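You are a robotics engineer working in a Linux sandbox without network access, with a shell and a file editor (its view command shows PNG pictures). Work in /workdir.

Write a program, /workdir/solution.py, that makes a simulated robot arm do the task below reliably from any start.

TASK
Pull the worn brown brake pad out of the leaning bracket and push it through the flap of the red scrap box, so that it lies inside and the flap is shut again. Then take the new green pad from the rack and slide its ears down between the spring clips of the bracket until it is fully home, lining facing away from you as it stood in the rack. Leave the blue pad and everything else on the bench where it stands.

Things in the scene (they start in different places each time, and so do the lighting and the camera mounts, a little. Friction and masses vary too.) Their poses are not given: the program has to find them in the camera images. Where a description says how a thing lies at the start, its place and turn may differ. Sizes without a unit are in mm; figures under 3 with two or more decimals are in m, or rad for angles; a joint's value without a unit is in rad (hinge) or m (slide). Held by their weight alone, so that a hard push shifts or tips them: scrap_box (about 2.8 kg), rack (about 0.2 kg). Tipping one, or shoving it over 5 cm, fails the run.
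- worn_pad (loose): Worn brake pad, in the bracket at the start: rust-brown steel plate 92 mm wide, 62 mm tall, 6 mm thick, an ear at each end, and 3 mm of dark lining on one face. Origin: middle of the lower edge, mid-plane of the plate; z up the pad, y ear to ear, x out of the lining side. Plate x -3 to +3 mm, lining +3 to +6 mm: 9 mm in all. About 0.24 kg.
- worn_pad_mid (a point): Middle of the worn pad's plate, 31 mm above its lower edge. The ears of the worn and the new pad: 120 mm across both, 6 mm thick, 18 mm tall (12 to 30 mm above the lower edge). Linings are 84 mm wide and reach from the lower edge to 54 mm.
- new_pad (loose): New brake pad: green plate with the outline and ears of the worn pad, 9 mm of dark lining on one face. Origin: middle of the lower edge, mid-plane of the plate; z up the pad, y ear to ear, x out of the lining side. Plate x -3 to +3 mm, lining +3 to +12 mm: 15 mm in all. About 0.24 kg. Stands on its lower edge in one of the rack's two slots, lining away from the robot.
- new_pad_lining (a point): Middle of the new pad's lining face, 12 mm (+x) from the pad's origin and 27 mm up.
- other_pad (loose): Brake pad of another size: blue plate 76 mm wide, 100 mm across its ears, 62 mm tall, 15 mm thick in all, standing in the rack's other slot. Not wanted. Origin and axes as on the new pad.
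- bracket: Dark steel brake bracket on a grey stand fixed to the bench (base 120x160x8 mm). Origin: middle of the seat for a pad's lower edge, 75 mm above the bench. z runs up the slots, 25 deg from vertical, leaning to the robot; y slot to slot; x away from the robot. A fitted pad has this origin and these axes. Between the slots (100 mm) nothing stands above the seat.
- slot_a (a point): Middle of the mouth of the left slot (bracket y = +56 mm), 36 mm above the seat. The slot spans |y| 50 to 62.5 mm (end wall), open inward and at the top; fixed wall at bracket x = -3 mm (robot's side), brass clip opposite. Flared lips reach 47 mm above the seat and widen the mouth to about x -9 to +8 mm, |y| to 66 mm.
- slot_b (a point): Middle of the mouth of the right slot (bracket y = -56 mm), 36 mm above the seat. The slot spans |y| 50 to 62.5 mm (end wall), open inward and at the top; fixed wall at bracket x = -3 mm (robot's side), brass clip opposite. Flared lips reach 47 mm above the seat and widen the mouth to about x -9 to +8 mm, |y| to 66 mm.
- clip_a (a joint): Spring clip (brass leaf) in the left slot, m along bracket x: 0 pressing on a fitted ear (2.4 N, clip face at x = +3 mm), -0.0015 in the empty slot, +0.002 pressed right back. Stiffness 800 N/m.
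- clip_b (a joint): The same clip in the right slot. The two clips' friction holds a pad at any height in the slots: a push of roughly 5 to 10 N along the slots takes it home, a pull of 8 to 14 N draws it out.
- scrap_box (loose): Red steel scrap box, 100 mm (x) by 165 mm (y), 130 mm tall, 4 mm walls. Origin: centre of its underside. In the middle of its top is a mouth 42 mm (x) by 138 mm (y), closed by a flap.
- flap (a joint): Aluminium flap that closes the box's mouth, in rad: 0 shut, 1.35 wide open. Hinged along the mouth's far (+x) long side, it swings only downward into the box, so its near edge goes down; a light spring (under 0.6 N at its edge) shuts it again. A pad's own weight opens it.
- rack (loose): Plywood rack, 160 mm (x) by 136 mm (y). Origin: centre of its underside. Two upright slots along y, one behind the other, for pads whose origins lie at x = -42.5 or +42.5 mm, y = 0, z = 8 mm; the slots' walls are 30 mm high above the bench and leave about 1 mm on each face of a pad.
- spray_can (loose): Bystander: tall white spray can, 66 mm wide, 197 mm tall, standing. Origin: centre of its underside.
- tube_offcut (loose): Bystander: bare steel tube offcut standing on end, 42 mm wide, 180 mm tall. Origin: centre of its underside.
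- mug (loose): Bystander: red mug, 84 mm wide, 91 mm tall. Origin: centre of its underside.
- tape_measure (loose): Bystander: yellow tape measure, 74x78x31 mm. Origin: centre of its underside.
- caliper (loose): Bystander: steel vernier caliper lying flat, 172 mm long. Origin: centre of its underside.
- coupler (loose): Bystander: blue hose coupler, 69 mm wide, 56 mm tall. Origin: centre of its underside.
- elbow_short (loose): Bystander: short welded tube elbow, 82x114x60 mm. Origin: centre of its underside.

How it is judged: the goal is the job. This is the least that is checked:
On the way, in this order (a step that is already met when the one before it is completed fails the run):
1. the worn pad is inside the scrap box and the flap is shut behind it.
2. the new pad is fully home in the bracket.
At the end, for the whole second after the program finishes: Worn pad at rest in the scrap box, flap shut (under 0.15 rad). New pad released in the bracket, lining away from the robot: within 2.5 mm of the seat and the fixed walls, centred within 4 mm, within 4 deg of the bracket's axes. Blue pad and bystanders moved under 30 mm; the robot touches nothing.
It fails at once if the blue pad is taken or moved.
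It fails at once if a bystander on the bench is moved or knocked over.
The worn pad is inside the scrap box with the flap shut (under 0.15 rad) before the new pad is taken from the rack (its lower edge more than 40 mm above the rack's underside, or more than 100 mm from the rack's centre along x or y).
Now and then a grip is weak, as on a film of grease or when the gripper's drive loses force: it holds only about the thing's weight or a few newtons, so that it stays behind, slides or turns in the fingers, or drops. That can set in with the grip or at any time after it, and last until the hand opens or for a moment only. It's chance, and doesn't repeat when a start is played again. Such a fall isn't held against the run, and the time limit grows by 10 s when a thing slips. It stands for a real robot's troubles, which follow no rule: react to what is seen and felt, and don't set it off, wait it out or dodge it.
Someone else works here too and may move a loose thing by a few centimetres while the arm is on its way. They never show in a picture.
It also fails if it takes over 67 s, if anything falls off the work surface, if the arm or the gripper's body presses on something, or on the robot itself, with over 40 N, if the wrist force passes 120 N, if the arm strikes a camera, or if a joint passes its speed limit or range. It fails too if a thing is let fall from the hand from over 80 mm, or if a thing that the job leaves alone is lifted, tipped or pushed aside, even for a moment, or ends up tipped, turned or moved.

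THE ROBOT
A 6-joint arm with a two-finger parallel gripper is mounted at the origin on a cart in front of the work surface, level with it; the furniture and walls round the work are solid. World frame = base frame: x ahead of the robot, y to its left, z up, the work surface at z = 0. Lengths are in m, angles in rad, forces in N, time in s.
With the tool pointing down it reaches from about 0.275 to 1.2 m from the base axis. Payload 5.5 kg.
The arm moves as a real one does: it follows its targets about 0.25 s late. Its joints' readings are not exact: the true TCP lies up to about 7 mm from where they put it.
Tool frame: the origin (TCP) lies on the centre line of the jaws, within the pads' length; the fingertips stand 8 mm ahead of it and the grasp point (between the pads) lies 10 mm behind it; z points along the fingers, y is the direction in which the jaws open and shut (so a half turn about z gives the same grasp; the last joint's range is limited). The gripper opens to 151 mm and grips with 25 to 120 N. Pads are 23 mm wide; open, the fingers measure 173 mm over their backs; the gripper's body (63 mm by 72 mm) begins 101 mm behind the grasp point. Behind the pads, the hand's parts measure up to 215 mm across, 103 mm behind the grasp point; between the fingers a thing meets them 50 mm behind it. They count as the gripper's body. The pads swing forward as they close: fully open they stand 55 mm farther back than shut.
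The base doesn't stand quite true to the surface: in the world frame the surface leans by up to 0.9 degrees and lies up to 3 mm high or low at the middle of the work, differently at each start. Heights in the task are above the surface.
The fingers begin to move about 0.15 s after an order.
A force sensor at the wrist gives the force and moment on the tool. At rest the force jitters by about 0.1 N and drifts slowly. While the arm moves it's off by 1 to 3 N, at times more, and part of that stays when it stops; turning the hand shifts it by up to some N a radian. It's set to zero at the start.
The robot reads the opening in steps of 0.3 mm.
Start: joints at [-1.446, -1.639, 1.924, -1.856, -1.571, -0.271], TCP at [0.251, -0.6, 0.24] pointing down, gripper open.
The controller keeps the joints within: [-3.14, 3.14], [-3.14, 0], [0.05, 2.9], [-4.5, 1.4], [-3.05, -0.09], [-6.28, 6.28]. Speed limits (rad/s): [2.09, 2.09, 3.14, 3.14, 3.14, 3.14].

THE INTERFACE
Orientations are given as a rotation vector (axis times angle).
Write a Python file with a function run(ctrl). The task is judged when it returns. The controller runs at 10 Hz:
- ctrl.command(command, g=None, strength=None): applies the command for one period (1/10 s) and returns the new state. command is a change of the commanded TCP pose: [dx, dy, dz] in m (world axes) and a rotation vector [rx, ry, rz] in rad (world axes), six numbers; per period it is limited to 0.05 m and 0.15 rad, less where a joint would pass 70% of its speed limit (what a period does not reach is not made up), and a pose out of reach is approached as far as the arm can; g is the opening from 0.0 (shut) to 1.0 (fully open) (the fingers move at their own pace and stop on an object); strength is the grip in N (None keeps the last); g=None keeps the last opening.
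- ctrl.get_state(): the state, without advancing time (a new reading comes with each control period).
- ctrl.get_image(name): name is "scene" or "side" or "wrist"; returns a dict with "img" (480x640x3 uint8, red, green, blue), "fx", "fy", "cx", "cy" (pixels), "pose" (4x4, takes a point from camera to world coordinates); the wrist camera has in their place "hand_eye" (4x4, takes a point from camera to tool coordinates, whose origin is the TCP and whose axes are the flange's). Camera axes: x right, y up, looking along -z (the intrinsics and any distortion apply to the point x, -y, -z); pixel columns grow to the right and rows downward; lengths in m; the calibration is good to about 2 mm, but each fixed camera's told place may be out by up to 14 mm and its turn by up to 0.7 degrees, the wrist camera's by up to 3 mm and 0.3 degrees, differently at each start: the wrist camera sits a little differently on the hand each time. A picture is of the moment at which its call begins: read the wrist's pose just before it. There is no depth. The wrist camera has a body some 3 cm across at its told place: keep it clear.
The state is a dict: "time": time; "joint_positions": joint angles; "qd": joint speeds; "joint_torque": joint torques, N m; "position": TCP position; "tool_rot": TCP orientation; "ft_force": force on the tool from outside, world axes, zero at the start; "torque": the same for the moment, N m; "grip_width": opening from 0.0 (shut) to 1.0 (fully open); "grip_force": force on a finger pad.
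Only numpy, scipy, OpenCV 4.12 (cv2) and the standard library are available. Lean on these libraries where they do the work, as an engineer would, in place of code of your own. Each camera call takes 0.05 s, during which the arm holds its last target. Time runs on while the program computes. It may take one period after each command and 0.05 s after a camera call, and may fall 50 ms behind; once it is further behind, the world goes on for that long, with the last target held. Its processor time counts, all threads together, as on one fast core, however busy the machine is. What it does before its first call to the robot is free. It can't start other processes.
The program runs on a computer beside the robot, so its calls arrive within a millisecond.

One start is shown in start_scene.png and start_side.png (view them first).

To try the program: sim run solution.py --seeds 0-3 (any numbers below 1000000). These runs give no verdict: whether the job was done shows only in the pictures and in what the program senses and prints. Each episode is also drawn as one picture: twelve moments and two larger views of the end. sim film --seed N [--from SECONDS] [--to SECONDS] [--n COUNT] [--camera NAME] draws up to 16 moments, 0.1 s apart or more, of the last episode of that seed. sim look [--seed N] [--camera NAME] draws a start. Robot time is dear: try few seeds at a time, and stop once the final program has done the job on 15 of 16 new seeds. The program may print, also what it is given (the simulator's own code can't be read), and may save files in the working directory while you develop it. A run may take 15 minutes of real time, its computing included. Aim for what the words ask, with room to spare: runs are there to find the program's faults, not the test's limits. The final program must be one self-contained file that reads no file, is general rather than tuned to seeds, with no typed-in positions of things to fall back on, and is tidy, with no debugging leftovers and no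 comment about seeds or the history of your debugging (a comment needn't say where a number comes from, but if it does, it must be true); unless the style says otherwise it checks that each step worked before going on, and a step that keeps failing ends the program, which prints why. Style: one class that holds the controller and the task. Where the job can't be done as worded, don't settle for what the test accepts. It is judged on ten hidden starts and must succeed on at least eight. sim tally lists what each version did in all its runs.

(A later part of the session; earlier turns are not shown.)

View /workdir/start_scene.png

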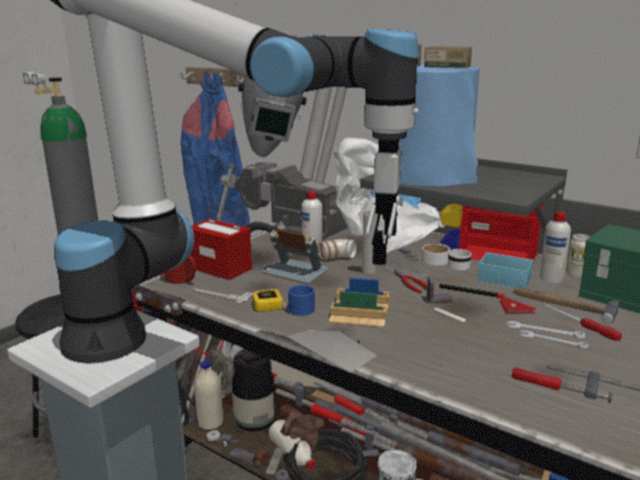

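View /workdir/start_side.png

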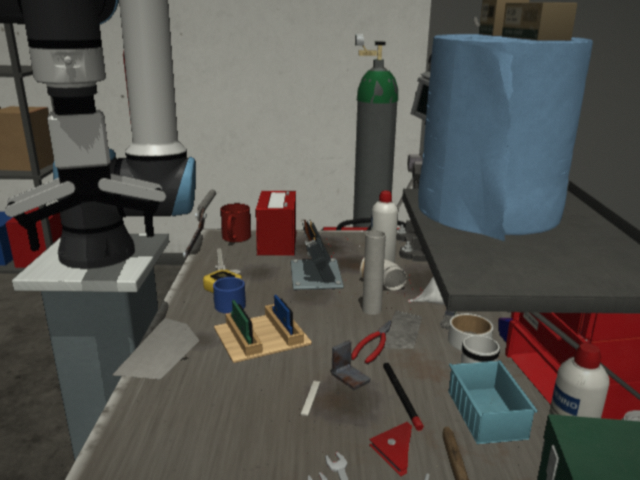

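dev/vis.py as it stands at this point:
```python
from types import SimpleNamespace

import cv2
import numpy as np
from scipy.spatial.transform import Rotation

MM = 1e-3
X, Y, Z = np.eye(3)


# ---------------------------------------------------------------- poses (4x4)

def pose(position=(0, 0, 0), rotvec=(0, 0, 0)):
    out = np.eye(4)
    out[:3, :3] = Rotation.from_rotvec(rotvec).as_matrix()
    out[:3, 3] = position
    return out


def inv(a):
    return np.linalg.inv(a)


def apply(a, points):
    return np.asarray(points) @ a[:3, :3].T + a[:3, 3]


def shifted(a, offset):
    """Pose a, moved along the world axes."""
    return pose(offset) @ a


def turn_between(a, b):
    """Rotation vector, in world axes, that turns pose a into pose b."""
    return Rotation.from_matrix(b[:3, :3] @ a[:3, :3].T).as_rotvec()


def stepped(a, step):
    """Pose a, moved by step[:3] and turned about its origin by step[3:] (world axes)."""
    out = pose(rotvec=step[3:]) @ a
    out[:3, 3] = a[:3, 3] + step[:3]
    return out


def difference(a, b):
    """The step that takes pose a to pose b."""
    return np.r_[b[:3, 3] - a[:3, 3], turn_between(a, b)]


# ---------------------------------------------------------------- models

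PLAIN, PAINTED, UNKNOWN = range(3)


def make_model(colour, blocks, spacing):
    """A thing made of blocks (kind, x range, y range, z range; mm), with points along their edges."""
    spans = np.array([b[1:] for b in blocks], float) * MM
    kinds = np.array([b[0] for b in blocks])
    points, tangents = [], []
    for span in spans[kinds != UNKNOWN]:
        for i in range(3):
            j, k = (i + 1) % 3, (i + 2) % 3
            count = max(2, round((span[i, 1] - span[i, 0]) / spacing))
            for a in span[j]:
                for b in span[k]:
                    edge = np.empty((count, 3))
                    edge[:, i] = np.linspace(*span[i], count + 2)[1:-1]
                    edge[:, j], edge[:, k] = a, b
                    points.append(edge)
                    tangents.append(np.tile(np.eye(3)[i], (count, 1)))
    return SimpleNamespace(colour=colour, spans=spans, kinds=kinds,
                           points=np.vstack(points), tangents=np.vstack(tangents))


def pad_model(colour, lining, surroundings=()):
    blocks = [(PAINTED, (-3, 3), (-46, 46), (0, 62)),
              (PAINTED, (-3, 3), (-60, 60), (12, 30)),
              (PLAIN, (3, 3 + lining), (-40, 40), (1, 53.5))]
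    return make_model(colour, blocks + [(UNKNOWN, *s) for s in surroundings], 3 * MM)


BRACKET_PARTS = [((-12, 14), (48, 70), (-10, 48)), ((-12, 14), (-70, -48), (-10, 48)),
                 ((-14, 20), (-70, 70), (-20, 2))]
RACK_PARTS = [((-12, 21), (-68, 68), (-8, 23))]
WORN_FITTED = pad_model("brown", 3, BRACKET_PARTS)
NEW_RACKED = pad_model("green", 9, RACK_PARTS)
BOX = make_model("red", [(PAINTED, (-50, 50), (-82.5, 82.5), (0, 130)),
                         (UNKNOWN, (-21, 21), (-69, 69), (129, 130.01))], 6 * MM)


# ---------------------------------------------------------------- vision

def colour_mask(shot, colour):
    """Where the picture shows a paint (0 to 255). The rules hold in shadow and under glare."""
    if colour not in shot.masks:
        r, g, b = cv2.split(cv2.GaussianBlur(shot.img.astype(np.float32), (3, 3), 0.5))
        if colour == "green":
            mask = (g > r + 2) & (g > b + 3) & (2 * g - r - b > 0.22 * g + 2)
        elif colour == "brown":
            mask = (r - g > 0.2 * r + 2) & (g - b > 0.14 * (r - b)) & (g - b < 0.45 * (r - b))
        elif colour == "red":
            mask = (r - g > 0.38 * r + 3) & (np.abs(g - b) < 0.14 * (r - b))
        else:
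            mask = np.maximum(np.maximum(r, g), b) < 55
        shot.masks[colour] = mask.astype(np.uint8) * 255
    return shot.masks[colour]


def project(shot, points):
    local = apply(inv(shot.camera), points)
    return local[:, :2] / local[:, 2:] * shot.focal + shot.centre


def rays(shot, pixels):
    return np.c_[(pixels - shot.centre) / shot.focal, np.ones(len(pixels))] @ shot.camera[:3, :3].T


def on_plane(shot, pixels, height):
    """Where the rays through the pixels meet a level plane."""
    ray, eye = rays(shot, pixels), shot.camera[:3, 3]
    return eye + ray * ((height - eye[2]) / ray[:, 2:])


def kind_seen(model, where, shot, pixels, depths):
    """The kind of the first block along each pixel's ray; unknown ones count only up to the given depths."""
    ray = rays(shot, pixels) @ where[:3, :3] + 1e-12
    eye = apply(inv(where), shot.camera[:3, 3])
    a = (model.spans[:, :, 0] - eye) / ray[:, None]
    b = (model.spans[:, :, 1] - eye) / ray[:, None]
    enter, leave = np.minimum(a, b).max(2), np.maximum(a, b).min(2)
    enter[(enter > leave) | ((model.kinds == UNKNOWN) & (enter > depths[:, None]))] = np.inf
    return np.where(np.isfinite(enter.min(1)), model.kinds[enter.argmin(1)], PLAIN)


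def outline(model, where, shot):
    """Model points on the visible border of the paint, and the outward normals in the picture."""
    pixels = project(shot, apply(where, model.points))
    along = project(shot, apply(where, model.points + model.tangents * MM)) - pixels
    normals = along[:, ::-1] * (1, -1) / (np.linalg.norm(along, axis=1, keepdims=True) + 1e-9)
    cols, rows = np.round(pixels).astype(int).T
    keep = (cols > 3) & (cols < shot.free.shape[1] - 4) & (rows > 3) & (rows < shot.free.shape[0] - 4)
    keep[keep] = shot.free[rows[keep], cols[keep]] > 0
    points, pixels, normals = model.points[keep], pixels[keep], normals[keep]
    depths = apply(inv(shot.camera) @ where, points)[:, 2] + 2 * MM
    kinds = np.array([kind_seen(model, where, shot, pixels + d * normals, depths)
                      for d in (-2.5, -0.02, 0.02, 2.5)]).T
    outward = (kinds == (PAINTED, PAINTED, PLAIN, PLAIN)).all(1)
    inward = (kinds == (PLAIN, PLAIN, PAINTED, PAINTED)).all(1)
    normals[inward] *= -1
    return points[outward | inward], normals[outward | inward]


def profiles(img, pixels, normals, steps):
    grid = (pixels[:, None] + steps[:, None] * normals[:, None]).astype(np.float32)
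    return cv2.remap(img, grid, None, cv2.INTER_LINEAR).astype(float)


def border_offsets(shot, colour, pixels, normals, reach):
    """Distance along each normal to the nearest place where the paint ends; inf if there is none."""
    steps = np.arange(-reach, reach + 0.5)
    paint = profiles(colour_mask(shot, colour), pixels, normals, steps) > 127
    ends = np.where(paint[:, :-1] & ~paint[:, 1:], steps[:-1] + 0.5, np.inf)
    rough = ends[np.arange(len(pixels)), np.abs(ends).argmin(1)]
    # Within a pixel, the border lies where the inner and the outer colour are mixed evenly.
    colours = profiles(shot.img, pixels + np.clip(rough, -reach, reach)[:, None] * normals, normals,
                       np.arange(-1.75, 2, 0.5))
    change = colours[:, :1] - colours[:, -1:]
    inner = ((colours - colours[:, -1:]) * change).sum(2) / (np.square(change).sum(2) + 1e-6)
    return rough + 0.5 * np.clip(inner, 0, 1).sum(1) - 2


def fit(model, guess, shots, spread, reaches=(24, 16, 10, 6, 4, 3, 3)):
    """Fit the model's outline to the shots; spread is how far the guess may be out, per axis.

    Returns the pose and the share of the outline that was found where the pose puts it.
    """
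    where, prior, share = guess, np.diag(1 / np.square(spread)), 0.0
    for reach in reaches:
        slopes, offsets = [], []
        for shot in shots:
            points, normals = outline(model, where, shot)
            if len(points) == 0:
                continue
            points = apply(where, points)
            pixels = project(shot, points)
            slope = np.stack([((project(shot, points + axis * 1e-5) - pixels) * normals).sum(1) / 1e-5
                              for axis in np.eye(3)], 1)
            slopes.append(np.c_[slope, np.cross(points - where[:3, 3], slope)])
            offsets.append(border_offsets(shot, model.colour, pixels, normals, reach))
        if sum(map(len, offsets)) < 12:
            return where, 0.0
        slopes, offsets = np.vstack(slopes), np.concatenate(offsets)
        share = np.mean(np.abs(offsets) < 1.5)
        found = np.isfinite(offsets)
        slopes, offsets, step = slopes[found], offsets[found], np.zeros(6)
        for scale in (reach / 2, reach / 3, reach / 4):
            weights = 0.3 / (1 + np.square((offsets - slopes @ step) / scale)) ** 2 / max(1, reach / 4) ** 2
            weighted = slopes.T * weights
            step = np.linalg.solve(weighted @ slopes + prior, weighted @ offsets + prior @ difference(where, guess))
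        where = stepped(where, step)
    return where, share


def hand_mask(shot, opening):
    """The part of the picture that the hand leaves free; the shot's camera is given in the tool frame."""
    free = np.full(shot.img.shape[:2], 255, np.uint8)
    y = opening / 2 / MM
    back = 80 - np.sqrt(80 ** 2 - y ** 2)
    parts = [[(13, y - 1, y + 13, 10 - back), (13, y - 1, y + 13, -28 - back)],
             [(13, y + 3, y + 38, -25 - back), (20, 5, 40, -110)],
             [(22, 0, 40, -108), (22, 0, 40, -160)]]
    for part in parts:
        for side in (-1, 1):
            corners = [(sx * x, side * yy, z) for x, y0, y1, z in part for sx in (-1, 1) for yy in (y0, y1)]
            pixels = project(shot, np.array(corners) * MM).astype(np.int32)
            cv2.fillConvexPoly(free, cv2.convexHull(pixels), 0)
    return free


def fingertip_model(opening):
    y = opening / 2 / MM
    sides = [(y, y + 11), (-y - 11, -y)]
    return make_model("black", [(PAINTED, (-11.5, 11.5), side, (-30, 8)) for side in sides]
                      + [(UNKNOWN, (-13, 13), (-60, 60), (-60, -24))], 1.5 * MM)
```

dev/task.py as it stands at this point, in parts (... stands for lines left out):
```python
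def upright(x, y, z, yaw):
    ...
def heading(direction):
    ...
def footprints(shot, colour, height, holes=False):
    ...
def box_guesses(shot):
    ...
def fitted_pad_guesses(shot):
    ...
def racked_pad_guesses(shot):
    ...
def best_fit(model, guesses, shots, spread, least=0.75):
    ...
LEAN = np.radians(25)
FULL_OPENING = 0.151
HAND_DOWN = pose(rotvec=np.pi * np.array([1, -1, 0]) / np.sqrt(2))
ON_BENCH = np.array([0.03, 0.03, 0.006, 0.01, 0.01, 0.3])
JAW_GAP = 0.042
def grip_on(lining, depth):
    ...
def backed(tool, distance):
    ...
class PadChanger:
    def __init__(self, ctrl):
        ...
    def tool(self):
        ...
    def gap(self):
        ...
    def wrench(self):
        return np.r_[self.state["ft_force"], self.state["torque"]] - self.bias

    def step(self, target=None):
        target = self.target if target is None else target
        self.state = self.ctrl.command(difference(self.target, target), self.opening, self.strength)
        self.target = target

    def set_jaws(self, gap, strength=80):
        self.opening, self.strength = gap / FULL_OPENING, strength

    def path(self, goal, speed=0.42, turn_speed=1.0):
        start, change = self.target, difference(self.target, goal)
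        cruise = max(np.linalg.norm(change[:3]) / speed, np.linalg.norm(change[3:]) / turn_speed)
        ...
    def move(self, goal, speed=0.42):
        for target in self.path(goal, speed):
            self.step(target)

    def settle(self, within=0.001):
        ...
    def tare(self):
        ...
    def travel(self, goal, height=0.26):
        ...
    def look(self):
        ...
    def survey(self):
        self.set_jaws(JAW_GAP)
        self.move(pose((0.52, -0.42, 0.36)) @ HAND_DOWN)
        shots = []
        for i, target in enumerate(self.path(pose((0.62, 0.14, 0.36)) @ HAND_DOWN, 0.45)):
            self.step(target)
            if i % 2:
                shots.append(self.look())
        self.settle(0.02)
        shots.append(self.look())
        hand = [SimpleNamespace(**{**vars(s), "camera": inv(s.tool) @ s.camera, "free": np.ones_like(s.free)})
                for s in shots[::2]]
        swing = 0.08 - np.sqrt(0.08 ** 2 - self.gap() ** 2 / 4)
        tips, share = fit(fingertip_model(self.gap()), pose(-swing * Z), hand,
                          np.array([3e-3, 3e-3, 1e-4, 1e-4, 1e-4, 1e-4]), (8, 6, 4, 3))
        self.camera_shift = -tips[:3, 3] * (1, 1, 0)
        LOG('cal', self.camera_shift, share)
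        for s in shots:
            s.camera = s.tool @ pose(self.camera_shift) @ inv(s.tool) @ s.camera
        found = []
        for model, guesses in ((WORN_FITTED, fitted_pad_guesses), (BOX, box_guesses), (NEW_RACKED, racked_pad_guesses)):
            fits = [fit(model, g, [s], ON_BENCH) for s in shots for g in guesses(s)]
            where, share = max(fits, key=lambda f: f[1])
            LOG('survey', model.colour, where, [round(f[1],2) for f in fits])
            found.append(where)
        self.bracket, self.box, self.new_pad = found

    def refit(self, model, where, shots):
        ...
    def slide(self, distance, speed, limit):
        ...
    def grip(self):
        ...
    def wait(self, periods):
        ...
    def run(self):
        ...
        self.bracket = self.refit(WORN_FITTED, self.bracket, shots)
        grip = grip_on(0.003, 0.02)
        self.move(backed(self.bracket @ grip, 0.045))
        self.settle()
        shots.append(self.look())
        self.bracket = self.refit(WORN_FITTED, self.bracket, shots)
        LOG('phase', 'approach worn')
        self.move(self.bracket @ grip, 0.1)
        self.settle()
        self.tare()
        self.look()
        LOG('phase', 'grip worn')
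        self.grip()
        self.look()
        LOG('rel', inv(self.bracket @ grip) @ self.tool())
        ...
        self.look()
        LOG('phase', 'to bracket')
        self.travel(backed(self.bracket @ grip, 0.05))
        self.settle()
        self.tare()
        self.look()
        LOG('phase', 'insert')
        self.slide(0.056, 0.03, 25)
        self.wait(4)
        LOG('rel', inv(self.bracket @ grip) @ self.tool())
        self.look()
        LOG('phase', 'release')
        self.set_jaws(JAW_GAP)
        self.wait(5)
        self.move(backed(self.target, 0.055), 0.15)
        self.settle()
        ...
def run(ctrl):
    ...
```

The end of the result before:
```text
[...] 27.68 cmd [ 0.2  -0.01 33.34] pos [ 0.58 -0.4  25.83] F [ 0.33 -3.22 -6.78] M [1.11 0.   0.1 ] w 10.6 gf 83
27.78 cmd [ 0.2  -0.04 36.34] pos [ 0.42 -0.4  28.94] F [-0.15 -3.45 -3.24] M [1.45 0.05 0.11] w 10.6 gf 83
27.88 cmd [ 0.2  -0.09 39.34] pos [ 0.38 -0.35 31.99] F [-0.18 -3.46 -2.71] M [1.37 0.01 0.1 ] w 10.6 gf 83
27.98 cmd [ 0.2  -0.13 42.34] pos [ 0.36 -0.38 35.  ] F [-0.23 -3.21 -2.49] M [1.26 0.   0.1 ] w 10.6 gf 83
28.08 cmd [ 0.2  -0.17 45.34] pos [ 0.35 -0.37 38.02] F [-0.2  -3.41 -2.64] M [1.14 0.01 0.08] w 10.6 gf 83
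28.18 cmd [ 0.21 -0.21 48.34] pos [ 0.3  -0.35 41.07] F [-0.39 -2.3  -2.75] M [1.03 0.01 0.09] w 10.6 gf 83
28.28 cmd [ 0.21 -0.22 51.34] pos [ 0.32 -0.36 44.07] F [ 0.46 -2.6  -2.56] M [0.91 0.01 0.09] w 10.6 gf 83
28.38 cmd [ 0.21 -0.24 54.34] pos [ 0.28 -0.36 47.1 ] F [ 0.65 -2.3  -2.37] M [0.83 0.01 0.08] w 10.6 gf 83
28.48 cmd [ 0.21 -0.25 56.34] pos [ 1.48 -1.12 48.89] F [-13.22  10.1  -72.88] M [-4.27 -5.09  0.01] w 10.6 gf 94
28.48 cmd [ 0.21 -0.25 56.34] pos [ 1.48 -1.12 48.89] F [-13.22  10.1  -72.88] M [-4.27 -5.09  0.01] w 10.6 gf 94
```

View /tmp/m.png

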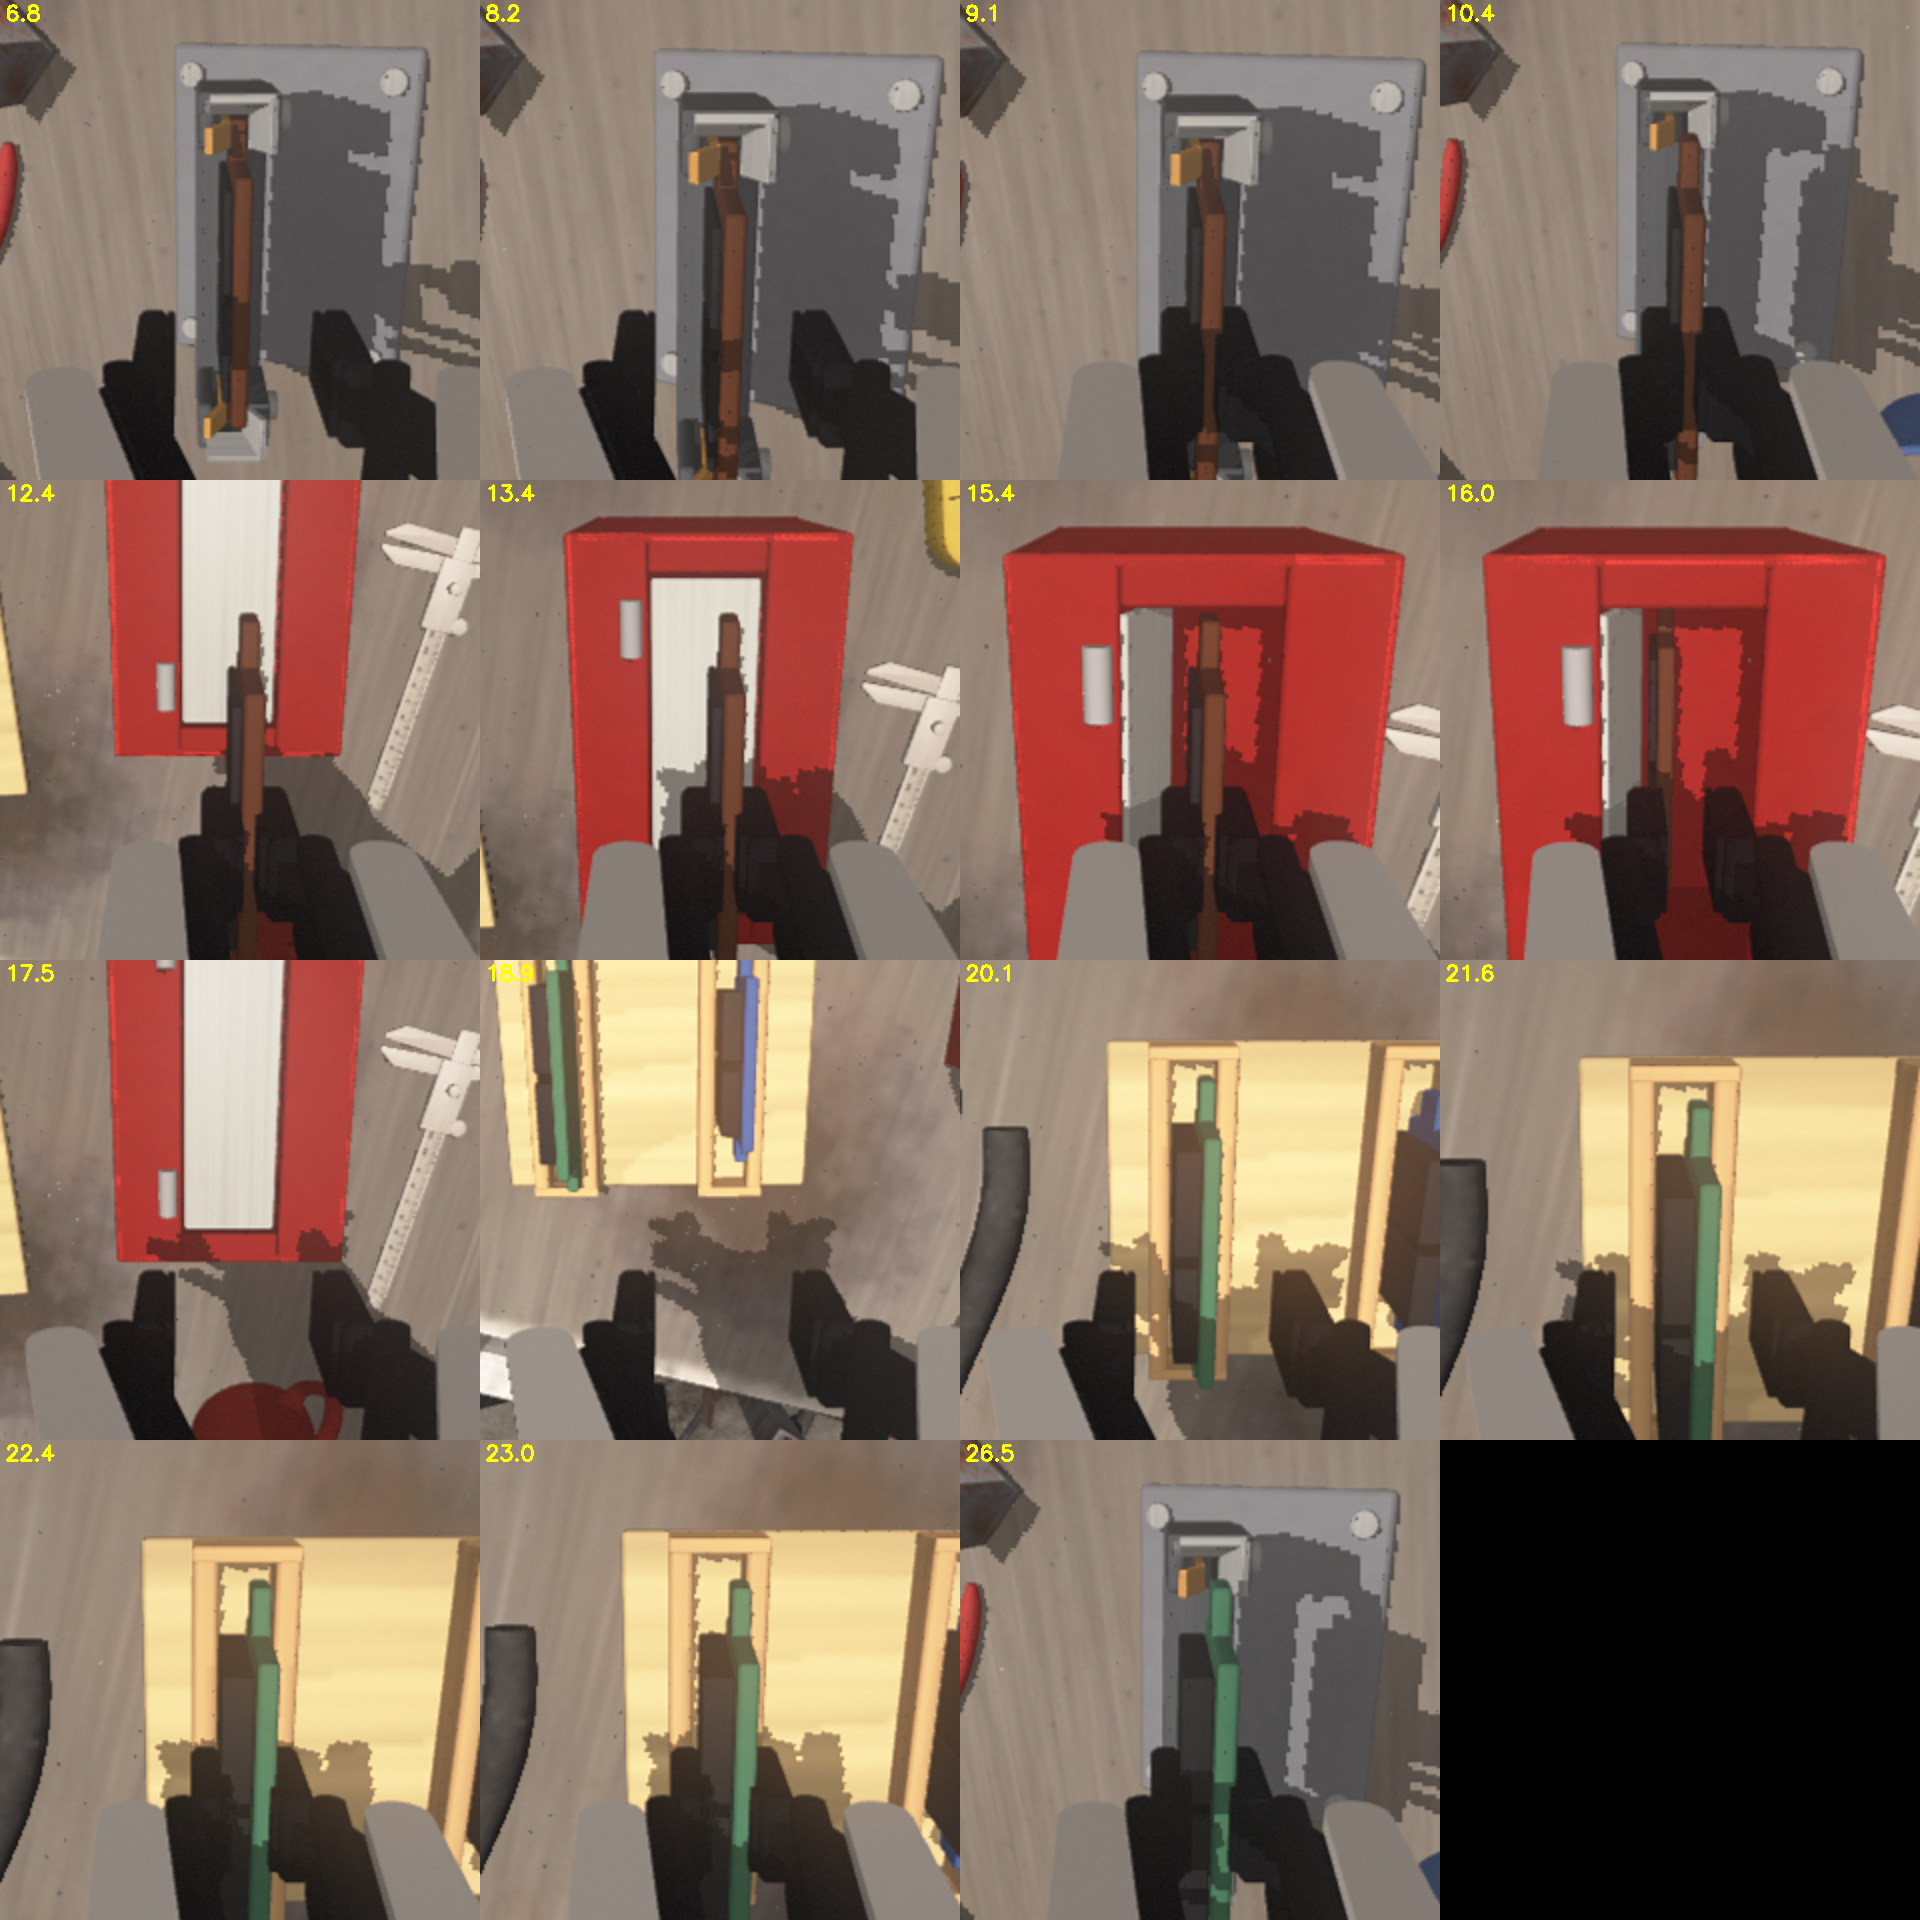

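```bash
cd /workdir; f=$(ls data/r_* | tail -1); cat dev/vis.py dev/dbg.py > /tmp/t.py; cat >> /tmp/t.py <<E
import pickle
L=pickle.load(open('$f','rb'))
HAND_DOWN = pose(rotvec=np.pi * np.array([1, -1, 0]) / np.sqrt(2))
ims=[]
for k,t,a in L:
    if k=='shot' and a[1]['grip_force']>10:
        s=a[0]; s.camera=inv(s.tool)@s.camera; s.free=np.ones_like(s.free); s.free[238:315]=0; s.free[385:]=0
        col,lin,d=('brown',3,.02) if t<18 else ('green',9,.03)
        g=pose((lin/2e3,0,.07-d))@HAND_DOWN; M=pad_model(col,lin)
        p,sc=fit(M,inv(g),[s],np.array([.006,.0005,.01,.003,.15,.003]),(16,10,6,4,3,3))
        print(round(t,1),show(g@p),sc); ims.append(draw(M,p,s,4,120)[:,360:600])
cv2.imwrite('/tmp/m.png',np.hstack(ims))
E
python3 /tmp/t.py
```

View /tmp/m.png

```text
9.1 [-0.16 -3.01  0.28] ypr [-0.03  0.01 -4.89] 0.7638888888888888
10.4 [-0.17 -1.9  -0.54] ypr [-0.02  0.01 -3.39] 0.8666666666666667
12.4 [-0.07 -1.53 -0.06] ypr [-0.02  0.01 -2.55] 0.8026315789473685
13.4 [-0.19 -1.67 -0.52] ypr [-0.03  0.   -2.88] 0.92
15.4 [-0.13 -1.58 -0.22] ypr [-0.05  0.01 -2.36] 0.9066666666666666
22.4 [ 0.06  1.17 -3.42] ypr [ 0.01  0.01 -0.46] 0.6052631578947368
23.0 [-0.03 -0.62 -2.4 ] ypr [-0.01  0.   -3.01] 0.5466666666666666
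26.5 [-0.05 -1.5  -1.57] ypr [-0.    0.01 -3.87] 0.92
```

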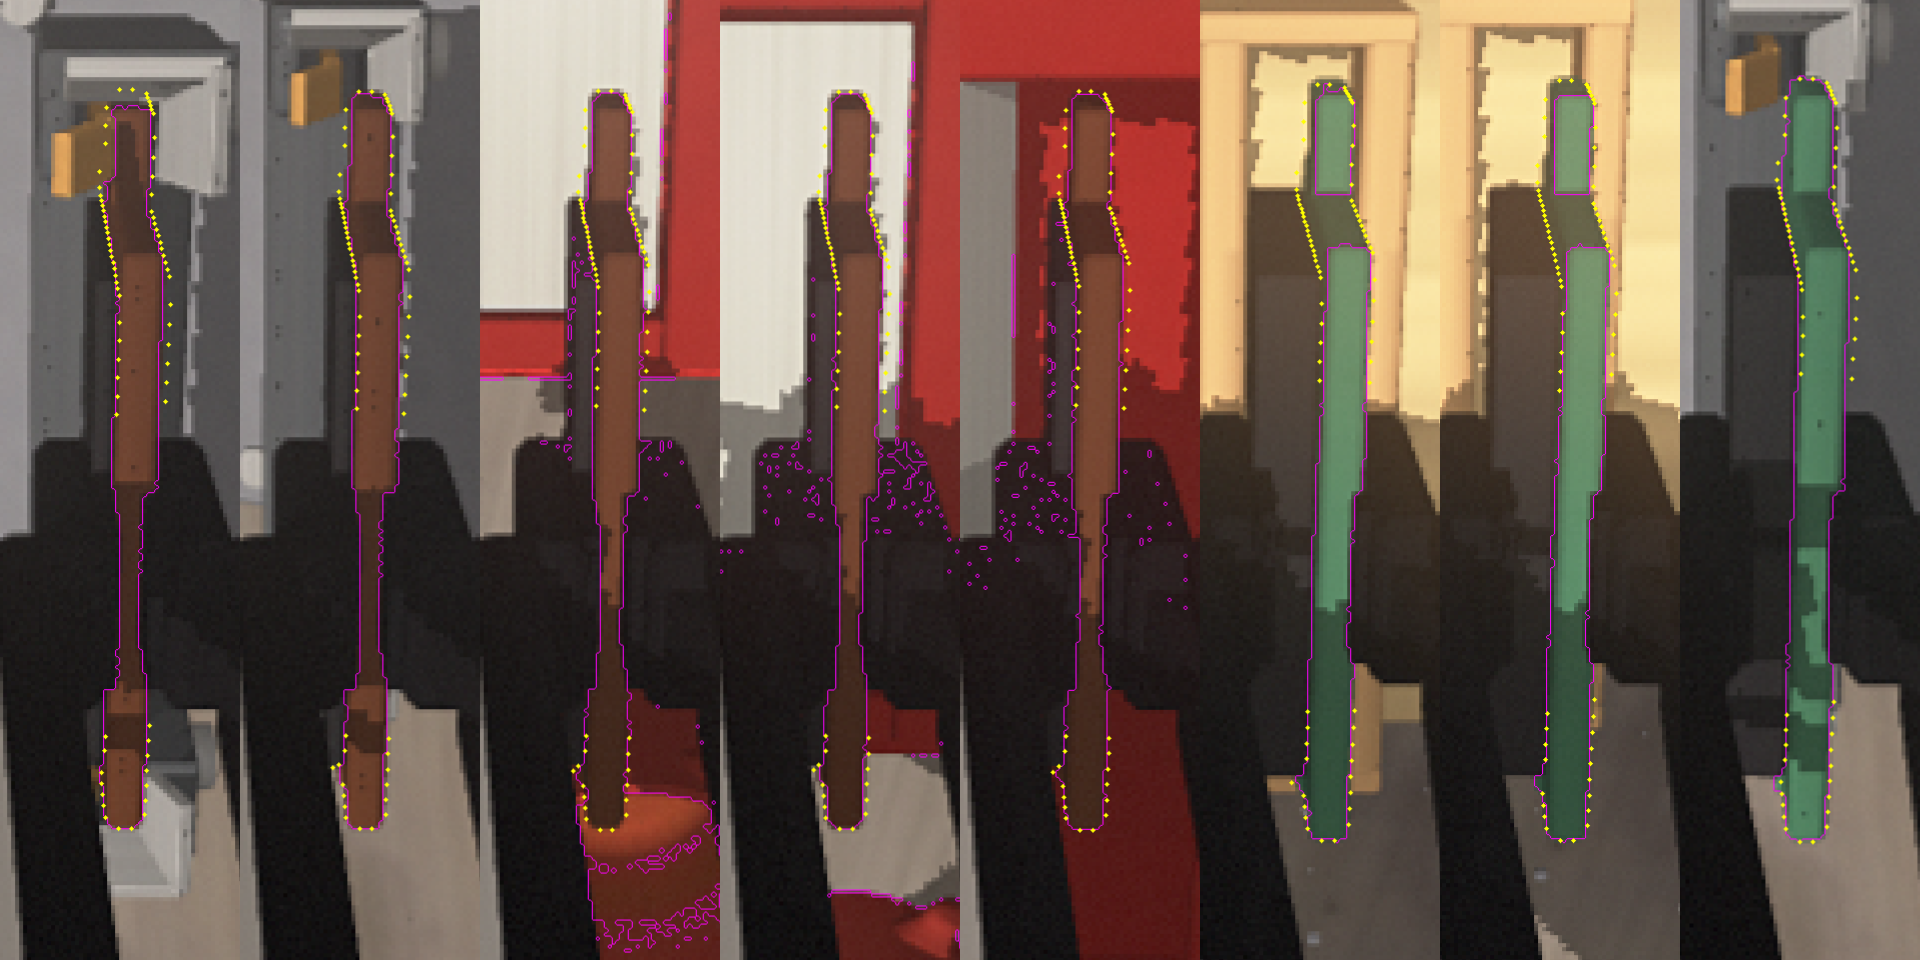

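```bash
cd /workdir; python3 - <<'E'
s=open('dev/vis.py').read()
s=s.replace("mask = (g > r + 2) & (g > b + 3) & (2 * g - r - b > 0.22 * g + 2)","mask = (g > r - 3) & (g > b + 3) & (2 * g - r - b > 0.22 * g + 2) & (r < 220)")
open('dev/vis.py','w').write(s)
s=open('dev/task.py').read()
s=s.replace("strength=80","strength=40")
s=s.replace('''        self.slide(0.056, 0.03, 25)
        self.wait(4)
''','''        self.slide(0.046, 0.03, 25)
        self.settle(0.002)
        self.slide(0.008, 0.005, 20)
        self.step(self.tool())
        self.wait(2)
''')
s=s.replace('''        for target in self.path(goal, speed):
            self.step(target)
''','''        for i, target in enumerate(self.path(goal, speed)):
            self.step(target)
            if self.opening == 0 and i % 3 == 0:
                self.look()
''')
s=s.replace('''        self.move(self.bracket @ grip, 0.1)
''','''        self.set_jaws(0.026)
        self.move(self.bracket @ grip, 0.1)
''')
s=s.replace("[round(f[1],2) for f in fits]","[round(float(f[1]),2) for f in fits]")
open('dev/task.py','w').write(s)
E
cat dev/vis.py dev/task.py dev/wrap.py > dev/d.py; sim run dev/d.py --seeds 2-9
```

```text
seed 2: ran (13.45 s, 0.25 s of it while the program computed)
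  peaks (forces smoothed over 0.04 s; joint_speed as a share of its limit): {'wrist_N': 17.24, 'joint_speed': 0.38}; upsets: ['scrap_box was moved 19 mm at 11.7 s']
  printed:
    3.1 cal [ 3.25 -0.93  0.  ] 0.92
    3.1 survey brown [641.97  61.37  74.96] ypr [-14.27 -25.    -0.01] [1.0, 0.98]
    3.1 survey red [ 589.6  -126.97    2.26] ypr [-15.58  -0.07   0.43] [1.0, 1.0]
    3.1 survey green [ 609.46 -358.55    7.87] ypr [-8.55 -0.03 -0.01] [1.0, 0.96, 0.96, 0.97]
    4.5 fit brown [642.02  58.94  79.24] ypr [-14.28 -25.01   0.1 ] 1.0
    5.9 fit brown [642.28  58.46  82.66] ypr [-14.28 -24.91   0.12] 0.937
    5.9 phase approach worn
    7.2 phase grip worn
    8.0 rel [ 0.01 -0.59 -0.46] ypr [-0.    0.01  0.07]
    8.0 phase pull
    9.2 phase to box
    10.9 fit red [ 589.71 -128.61    2.99] ypr [-15.53  -0.12   0.43] 0.967
    12.1 fit red [ 589.87 -128.57    3.01] ypr [-15.54  -0.18   0.47] 0.474
    Traceback (most recent call last):
      File "/workdir/dev/d.py", line 537, in run
        try: _run(ctrl)
             ~~~~^^^^^^
      File "/workdir/dev/d.py", line 517, in run
        PadChanger(ctrl).run()
        ~~~~~~~~~~~~~~~~~~~~^^
      File "/workdir/dev/d.py", line 456, in run
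        self.box = self.refit(BOX, self.box, shots)
                   ~~~~~~~~~~^^^^^^^^^^^^^^^^^^^^^^
      File "/workdir/dev/d.py", line 391, in refit
        raise RuntimeError("lost sight")
    RuntimeError: lost sight
    
    data/r_1799218384.283.pkl
seed 3: ran (34.31 s, 0.36 s of it while the program computed)
  peaks (forces smoothed over 0.04 s; joint_speed as a share of its limit): {'wrist_N': 73.12, 'joint_speed': 0.62}; upsets: ['scrap_box was moved 25 mm at 11.0 s']
  printed:
    3.1 cal [ 0.82 -0.24  0.  ] 0.978
    3.1 survey brown [466.93 -79.22  72.82] ypr [  2.92 -25.04   0.02] [1.0, 1.0, 0.99]
    3.1 survey red [ 448.47 -368.33   -1.79] ypr [-11.87  -0.73   0.24] [1.0]
    3.1 survey green [550.48 105.89   6.89] ypr [-3.12 -0.05 -0.01] [0.63, 0.96, 0.99, 0.99]
    4.9 fit brown [467.38 -80.79  74.16] ypr [  2.68 -25.07   0.12] 1.0
    6.2 fit brown [467.38 -80.55  73.02] ypr [  2.82 -25.29   0.05] 0.984
    6.2 phase approach worn
    7.6 phase grip worn
    8.3 rel [ 0.31 -0.61 -0.49] ypr [-0.02  0.04  0.05]
    8.3 phase pull
    9.6 phase to box
    11.7 fit red [ 435.61 -347.9    -1.35] ypr [-11.89  -0.77   0.29] 1.0
    12.7 fit red [ 435.9  -348.26   -1.36] ypr [-11.88  -0.95   0.13] 1.0
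    13.1 phase post
    15.4 phase out
    16.9 phase to rack
    18.9 fit green [550.98 104.13   8.3 ] ypr [-3.96 -0.12  0.01] 0.964
    20.1 fit green [551.25 104.37   9.6 ] ypr [-3.57 -0.37  0.03] 0.986
    21.6 phase grip new
    23.0 phase to bracket
    26.6 phase insert
    29.0 rel [ -4.37  -7.65 -20.36] ypr [ 0.39  0.72 -1.97]
    29.0 phase release
    32.9 fit green [471.5  -80.43  68.56] ypr [  0.23 -25.31   0.08] 0.384
    Traceback (most recent call last):
      File "/workdir/dev/d.py", line 537, in run
        try: _run(ctrl)
             ~~~~^^^^^^
      File "/workdir/dev/d.py", line 517, in run
        PadChanger(ctrl).run()
        ~~~~~~~~~~~~~~~~~~~~^^
      File "/workdir/dev/d.py", line 513, in run
        LOG('rel', inv(self.bracket) @ self.refit(pad_model("green", 9, BRACKET_PARTS), self.bracket, shots))
                                       ~~~~~~~~~~^^^^^^^^^^^^^^^^^^^^^^^^^^^^^^^^^^^^^^^^^^^^^^^^^^^^^^^^^^^
      File "/workdir/dev/d.py", line 391, in refit
        raise RuntimeError("lost sight")
    RuntimeError: lost sight
    
    data/r_1799218384.099.pkl
seed 4: ran (33.31 s, 0.26 s of it while the program computed)
  peaks (forces smoothed over 0.04 s; joint_speed as a share of its limit): {'wrist_N': 26.67, 'joint_speed': 0.37}
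  printed:
    3.1 cal [ 0.58 -0.19  0.  ] 0.853
    3.1 survey brown [638.9   85.04  74.13] ypr [ -0.7  -25.    -0.02] [1.0, 0.99]
    3.1 survey red [ 520.68 -358.79    4.53] ypr [-6.65  0.02  0.  ] [1.0]
    3.1 survey green [ 668.92 -166.68    8.59] ypr [-4.8  -0.04 -0.01] [0.98, 0.95, 0.92, 0.96, 1.0]
    4.6 fit brown [639.25  83.24  77.31] ypr [ -0.13 -24.98   0.03] 0.991
    5.9 fit brown [639.57  82.81  81.1 ] ypr [  0.57 -24.79  -0.21] 0.974
    5.9 phase approach worn
    7.3 phase grip worn
    8.0 rel [ 0.05 -0.67 -0.46] ypr [-0.01  0.01  0.07]
    8.0 phase pull
    9.3 phase to box
    11.5 fit red [ 520.8  -359.71    5.28] ypr [-6.64  0.03 -0.03] 0.967
    12.5 fit red [ 520.24 -360.32    5.27] ypr [-6.63  0.21 -0.38] 0.984
    12.9 phase post
    15.2 phase out
    16.7 phase to rack
    18.1 fit green [ 668.99 -167.21    9.84] ypr [-4.49 -0.1  -0.06] 0.945
    19.3 fit green [ 668.61 -167.23   11.27] ypr [-4.37 -0.01 -0.16] 0.973
    20.8 phase grip new
    22.2 phase to bracket
    25.4 phase insert
    29.0 rel [-0.22 -0.95  1.42] ypr [-0.01 -0.01  0.08]
    29.0 phase release
    32.0 fit green [638.23  82.15  83.13] ypr [  1.37 -24.61  -0.02] 0.924
    32.0 rel [-0.37 -0.66  2.4 ] ypr [0.72 0.17 0.52]
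    data/r_1799218384.194.pkl
seed 5: ran (34.38 s, 0.28 s of it while the program computed)
  peaks (forces smoothed over 0.04 s; joint_speed as a share of its limit): {'wrist_N': 28.18, 'joint_speed': 0.49}
  printed:
    3.1 cal [-0.79 -1.07  0.  ] 0.821
    3.1 survey brown [ 515.73 -288.92   74.94] ypr [ -7.45 -24.99  -0.  ] [1.0, 1.0, 1.0, 0.99, 1.0]
    3.1 survey red [619.48  89.98   4.54] ypr [-15.91   0.01   0.04] [0.99]
    3.1 survey green [ 621.36 -122.14    8.52] ypr [-13.95  -0.06  -0.  ] [1.0, 1.0, 1.0, 0.85]
    5.3 fit brown [ 515.34 -289.37   74.39] ypr [ -7.53 -24.99   0.08] 1.0
    6.5 fit brown [ 515.28 -289.54   75.73] ypr [ -7.3  -24.73   0.03] 0.995
    6.5 phase approach worn
    7.9 phase grip worn
    8.6 rel [ 0.34 -0.58 -0.45] ypr [-0.02  0.04  0.05]
    8.6 phase pull
    9.9 phase to box
    12.4 fit red [619.55  90.23   4.77] ypr [-15.92   0.     0.1 ] 0.944
    13.4 fit red [619.99  91.34   4.72] ypr [-15.87   0.03   0.66] 0.974
    13.8 phase post
    16.0 phase out
    17.6 phase to rack
    19.0 fit green [ 621.57 -122.37    9.85] ypr [-13.98  -0.11   0.04] 1.0
    20.3 fit green [ 622.21 -121.33    8.16] ypr [-13.86  -0.11   0.08] 0.94
    21.7 phase grip new
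    23.1 phase to bracket
    26.3 phase insert
    30.0 rel [ 0.58 -0.87  2.5 ] ypr [-0.01  0.07  0.04]
    30.0 phase release
    33.0 fit green [ 514.86 -289.8    76.57] ypr [ -7.37 -24.65   0.21] 0.978
    33.0 rel [ 0.   -0.32  0.93] ypr [-0.06  0.08  0.15]
    data/r_1799218384.388.pkl
seed 6: ran (34.53 s, 0.38 s of it while the program computed)
  peaks (forces smoothed over 0.04 s; joint_speed as a share of its limit): {'wrist_N': 32.26, 'joint_speed': 0.48}
  printed:
    3.1 cal [ 1.13 -1.11  0.  ] 0.986
    3.1 survey brown [ 463.98 -434.81   81.17] ypr [ -4.51 -25.01   0.05] [0.99, 1.0, 0.99]
    3.1 survey red [549.19  56.87   6.99] ypr [-5.97  0.11  0.18] [1.0]
    3.1 survey green [ 543.77 -192.68    8.37] ypr [ 3.14 -0.02 -0.  ] [1.0, 0.99, 0.97, 0.93]
    5.6 fit brown [ 464.38 -435.88   82.84] ypr [ -4.4  -24.97  -0.01] 1.0
    6.9 fit brown [ 464.13 -435.68   81.57] ypr [ -4.32 -24.86  -0.08] 0.995
    6.9 phase approach worn
    8.3 phase grip worn
    9.0 rel [ 0.4  -0.35 -0.42] ypr [-0.02  0.05  0.02]
    9.0 phase pull
    10.3 phase to box
    13.0 fit red [549.83  56.42   8.85] ypr [-5.94  0.09  0.24] 0.967
    14.0 fit red [549.58  56.16   8.72] ypr [-5.92  0.19  0.08] 0.984
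    14.4 phase post
    16.7 phase out
    18.2 phase to rack
    19.8 fit green [ 545.36 -196.51    9.73] ypr [ 2.9  -0.01  0.  ] 0.913
    21.0 fit green [ 544.64 -196.23   14.8 ] ypr [3.15 0.01 0.03] 0.914
    22.4 phase grip new
    23.8 phase to bracket
    27.0 phase insert
    30.1 rel [ 0.87 -0.31 -1.27] ypr [-0.02  0.1  -0.01]
    30.1 phase release
    33.1 fit green [ 463.7  -436.36   82.18] ypr [ -4.39 -24.77  -0.15] 0.995
    33.1 rel [-0.08 -0.72  0.71] ypr [-0.06  0.08 -0.1 ]
    data/r_1799218432.443.pkl
seed 7: ran (34.38 s, 0.23 s of it while the program computed)
  peaks (forces smoothed over 0.04 s; joint_speed as a share of its limit): {'wrist_N': 14.52, 'joint_speed': 0.47}
  printed:
    3.1 cal [1.12 0.39 0.  ] 0.92
    3.1 survey brown [ 600.33 -159.7    76.22] ypr [  3.69 -24.99   0.02] [1.0, 1.0, 0.99]
    3.1 survey red [ 518.96 -446.09    1.85] ypr [-2.01 -0.02  0.09] [1.0, 1.0]
    3.1 survey green [659.82  84.23   8.09] ypr [-2.4  -0.06 -0.  ] [0.96, 0.98]
    4.9 fit brown [ 600.91 -161.65   79.95] ypr [  3.71 -25.03   0.2 ] 1.0
    6.2 fit brown [ 600.97 -161.59   80.02] ypr [  3.76 -25.09   0.31] 0.995
    6.2 phase approach worn
    7.5 phase grip worn
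    8.3 rel [ 0.31 -0.67 -0.47] ypr [-0.02  0.04  0.05]
    8.3 phase pull
    9.5 phase to box
    11.4 fit red [ 519.5  -446.84    1.94] ypr [-2.   -0.08  0.17] 0.956
    12.7 fit red [ 519.64 -446.06    1.89] ypr [-2.03 -0.15  0.53] 0.979
    13.1 phase post
    15.3 phase out
    16.9 phase to rack
    19.0 fit green [661.44  83.09   7.95] ypr [-2.44 -0.13 -0.04] 0.909
    20.3 fit green [660.62  83.66  15.53] ypr [-2.34 -0.28  0.02] 0.973
    21.6 phase grip new
    23.0 phase to bracket
    26.3 phase insert
    30.0 rel [-0.01  0.02  3.08] ypr [ 0. -0. -0.]
    30.0 phase release
    33.0 fit green [ 600.97 -161.59   80.02] ypr [  3.76 -25.09   0.31] 0.0
    Traceback (most recent call last):
      File "/workdir/dev/d.py", line 537, in run
        try: _run(ctrl)
             ~~~~^^^^^^
      File "/workdir/dev/d.py", line 517, in run
        PadChanger(ctrl).run()
        ~~~~~~~~~~~~~~~~~~~~^^
      File "/workdir/dev/d.py", line 513, in run
        LOG('rel', inv(self.bracket) @ self.refit(pad_model("green", 9, BRACKET_PARTS), self.bracket, shots))
                                       ~~~~~~~~~~^^^^^^^^^^^^^^^^^^^^^^^^^^^^^^^^^^^^^^^^^^^^^^^^^^^^^^^^^^^
      File "/workdir/dev/d.py", line 391, in refit
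        raise RuntimeError("lost sight")
    RuntimeError: lost sight
    
    data/r_1799218486.278.pkl
seed 8: ran (33.22 s, 0.23 s of it while the program computed)
  peaks (forces smoothed over 0.04 s; joint_speed as a share of its limit): {'wrist_N': 32.9, 'joint_speed': 0.39}; upsets: ['scrap_box was moved 16 mm at 12.7 s']
  printed:
    3.1 cal [1.87 0.5  0.  ] 0.975
    3.1 survey brown [574.81 -39.49  75.73] ypr [  9.58 -25.01  -0.01] [1.0, 1.0, 0.99, 0.98]
    3.1 survey red [ 468.3  -433.62    3.39] ypr [-4.72 -0.02  0.08] [0.99, 1.0]
    3.1 survey green [ 629.22 -233.07    8.06] ypr [ 4.41 -0.02 -0.01] [0.92, 0.98, 0.98]
    4.6 fit brown [574.52 -43.29  77.18] ypr [  9.59 -24.96  -0.02] 1.0
    6.0 fit brown [574.51 -43.46  78.71] ypr [  9.9  -24.7   -0.14] 0.99
    6.0 phase approach worn
    7.3 phase grip worn
    8.1 rel [ 0.3  -0.62 -0.44] ypr [-0.02  0.04  0.05]
    8.1 phase pull
    9.3 phase to box
    11.4 fit red [ 468.94 -435.79    4.95] ypr [-4.7  -0.02  0.05] 0.967
    12.6 fit red [ 468.81 -436.34    5.07] ypr [-4.62  0.1  -0.27] 0.984
    13.0 phase post
    15.3 phase out
    16.6 phase to rack
    18.0 fit green [ 630.1  -236.1     8.21] ypr [ 4.27 -0.05  0.02] 0.909
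    19.2 fit green [ 630.04 -235.71    9.27] ypr [ 4.25 -0.05  0.01] 0.966
    20.7 phase grip new
    22.1 phase to bracket
    25.1 phase insert
    28.9 rel [ 0.48 -0.72  2.56] ypr [-0.02  0.06  0.04]
    28.9 phase release
    31.9 fit green [574.15 -43.37  78.8 ] ypr [  9.82 -24.53  -0.25] 0.989
    31.9 rel [-0.27  0.15  0.22] ypr [-0.07  0.17 -0.14]
    data/r_1799218489.214.pkl
seed 9: ran (14.67 s, 0.23 s of it while the program computed)
  peaks (forces smoothed over 0.04 s; joint_speed as a share of its limit): {'wrist_N': 11.81, 'joint_speed': 0.51}; upsets: ['scrap_box was moved 22 mm at 13.1 s']
  printed:
    3.1 cal [ 0.56 -1.54  0.  ] 0.598
    3.1 survey brown [ 478.65 -377.74   78.08] ypr [  9.13 -25.    -0.06] [0.9, 0.95, 0.98]
    3.1 survey red [ 584.66 -157.11    2.94] ypr [14.27  0.01 -0.  ] [1.0]
    3.1 survey green [565.12  78.91   7.84] ypr [-5.06  0.04  0.03] [0.86, 0.96, 0.97]
    5.4 fit brown [ 479.27 -379.83   79.47] ypr [  9.31 -24.95  -0.18] 0.972
    6.8 fit brown [ 479.19 -379.87   79.59] ypr [  9.47 -24.84  -0.33] 0.927
    6.8 phase approach worn
    8.1 phase grip worn
    8.9 rel [ 0.51 -0.35 -0.45] ypr [-0.02  0.06  0.02]
    8.9 phase pull
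    10.1 phase to box
    12.2 fit red [ 584.94 -158.69    3.55] ypr [14.19  0.02 -0.02] 0.967
    13.3 fit red [ 584.95 -158.81    3.56] ypr [14.19  0.04 -0.08] 0.458
    Traceback (most recent call last):
      File "/workdir/dev/d.py", line 537, in run
        try: _run(ctrl)
             ~~~~^^^^^^
      File "/workdir/dev/d.py", line 517, in run
        PadChanger(ctrl).run()
        ~~~~~~~~~~~~~~~~~~~~^^
      File "/workdir/dev/d.py", line 456, in run
        self.box = self.refit(BOX, self.box, shots)
                   ~~~~~~~~~~^^^^^^^^^^^^^^^^^^^^^^
      File "/workdir/dev/d.py", line 391, in refit
        raise RuntimeError("lost sight")
    RuntimeError: lost sight
    
    data/r_1799218492.404.pkl
seed 2 drawn, picture: /workdir/pics/film_14_2.png
seed 3 drawn, picture: /workdir/pics/film_14_3.png
seed 4 drawn, picture: /workdir/pics/film_14_4.png
seed 5 drawn, picture: /workdir/pics/film_14_5.png
seed 6 drawn, picture: /workdir/pics/film_14_6.png
seed 7 drawn, picture: /workdir/pics/film_14_7.png
seed 8 drawn, picture: /workdir/pics/film_14_8.png
seed 9 drawn, picture: /workdir/pics/film_14_9.png
8 run
```

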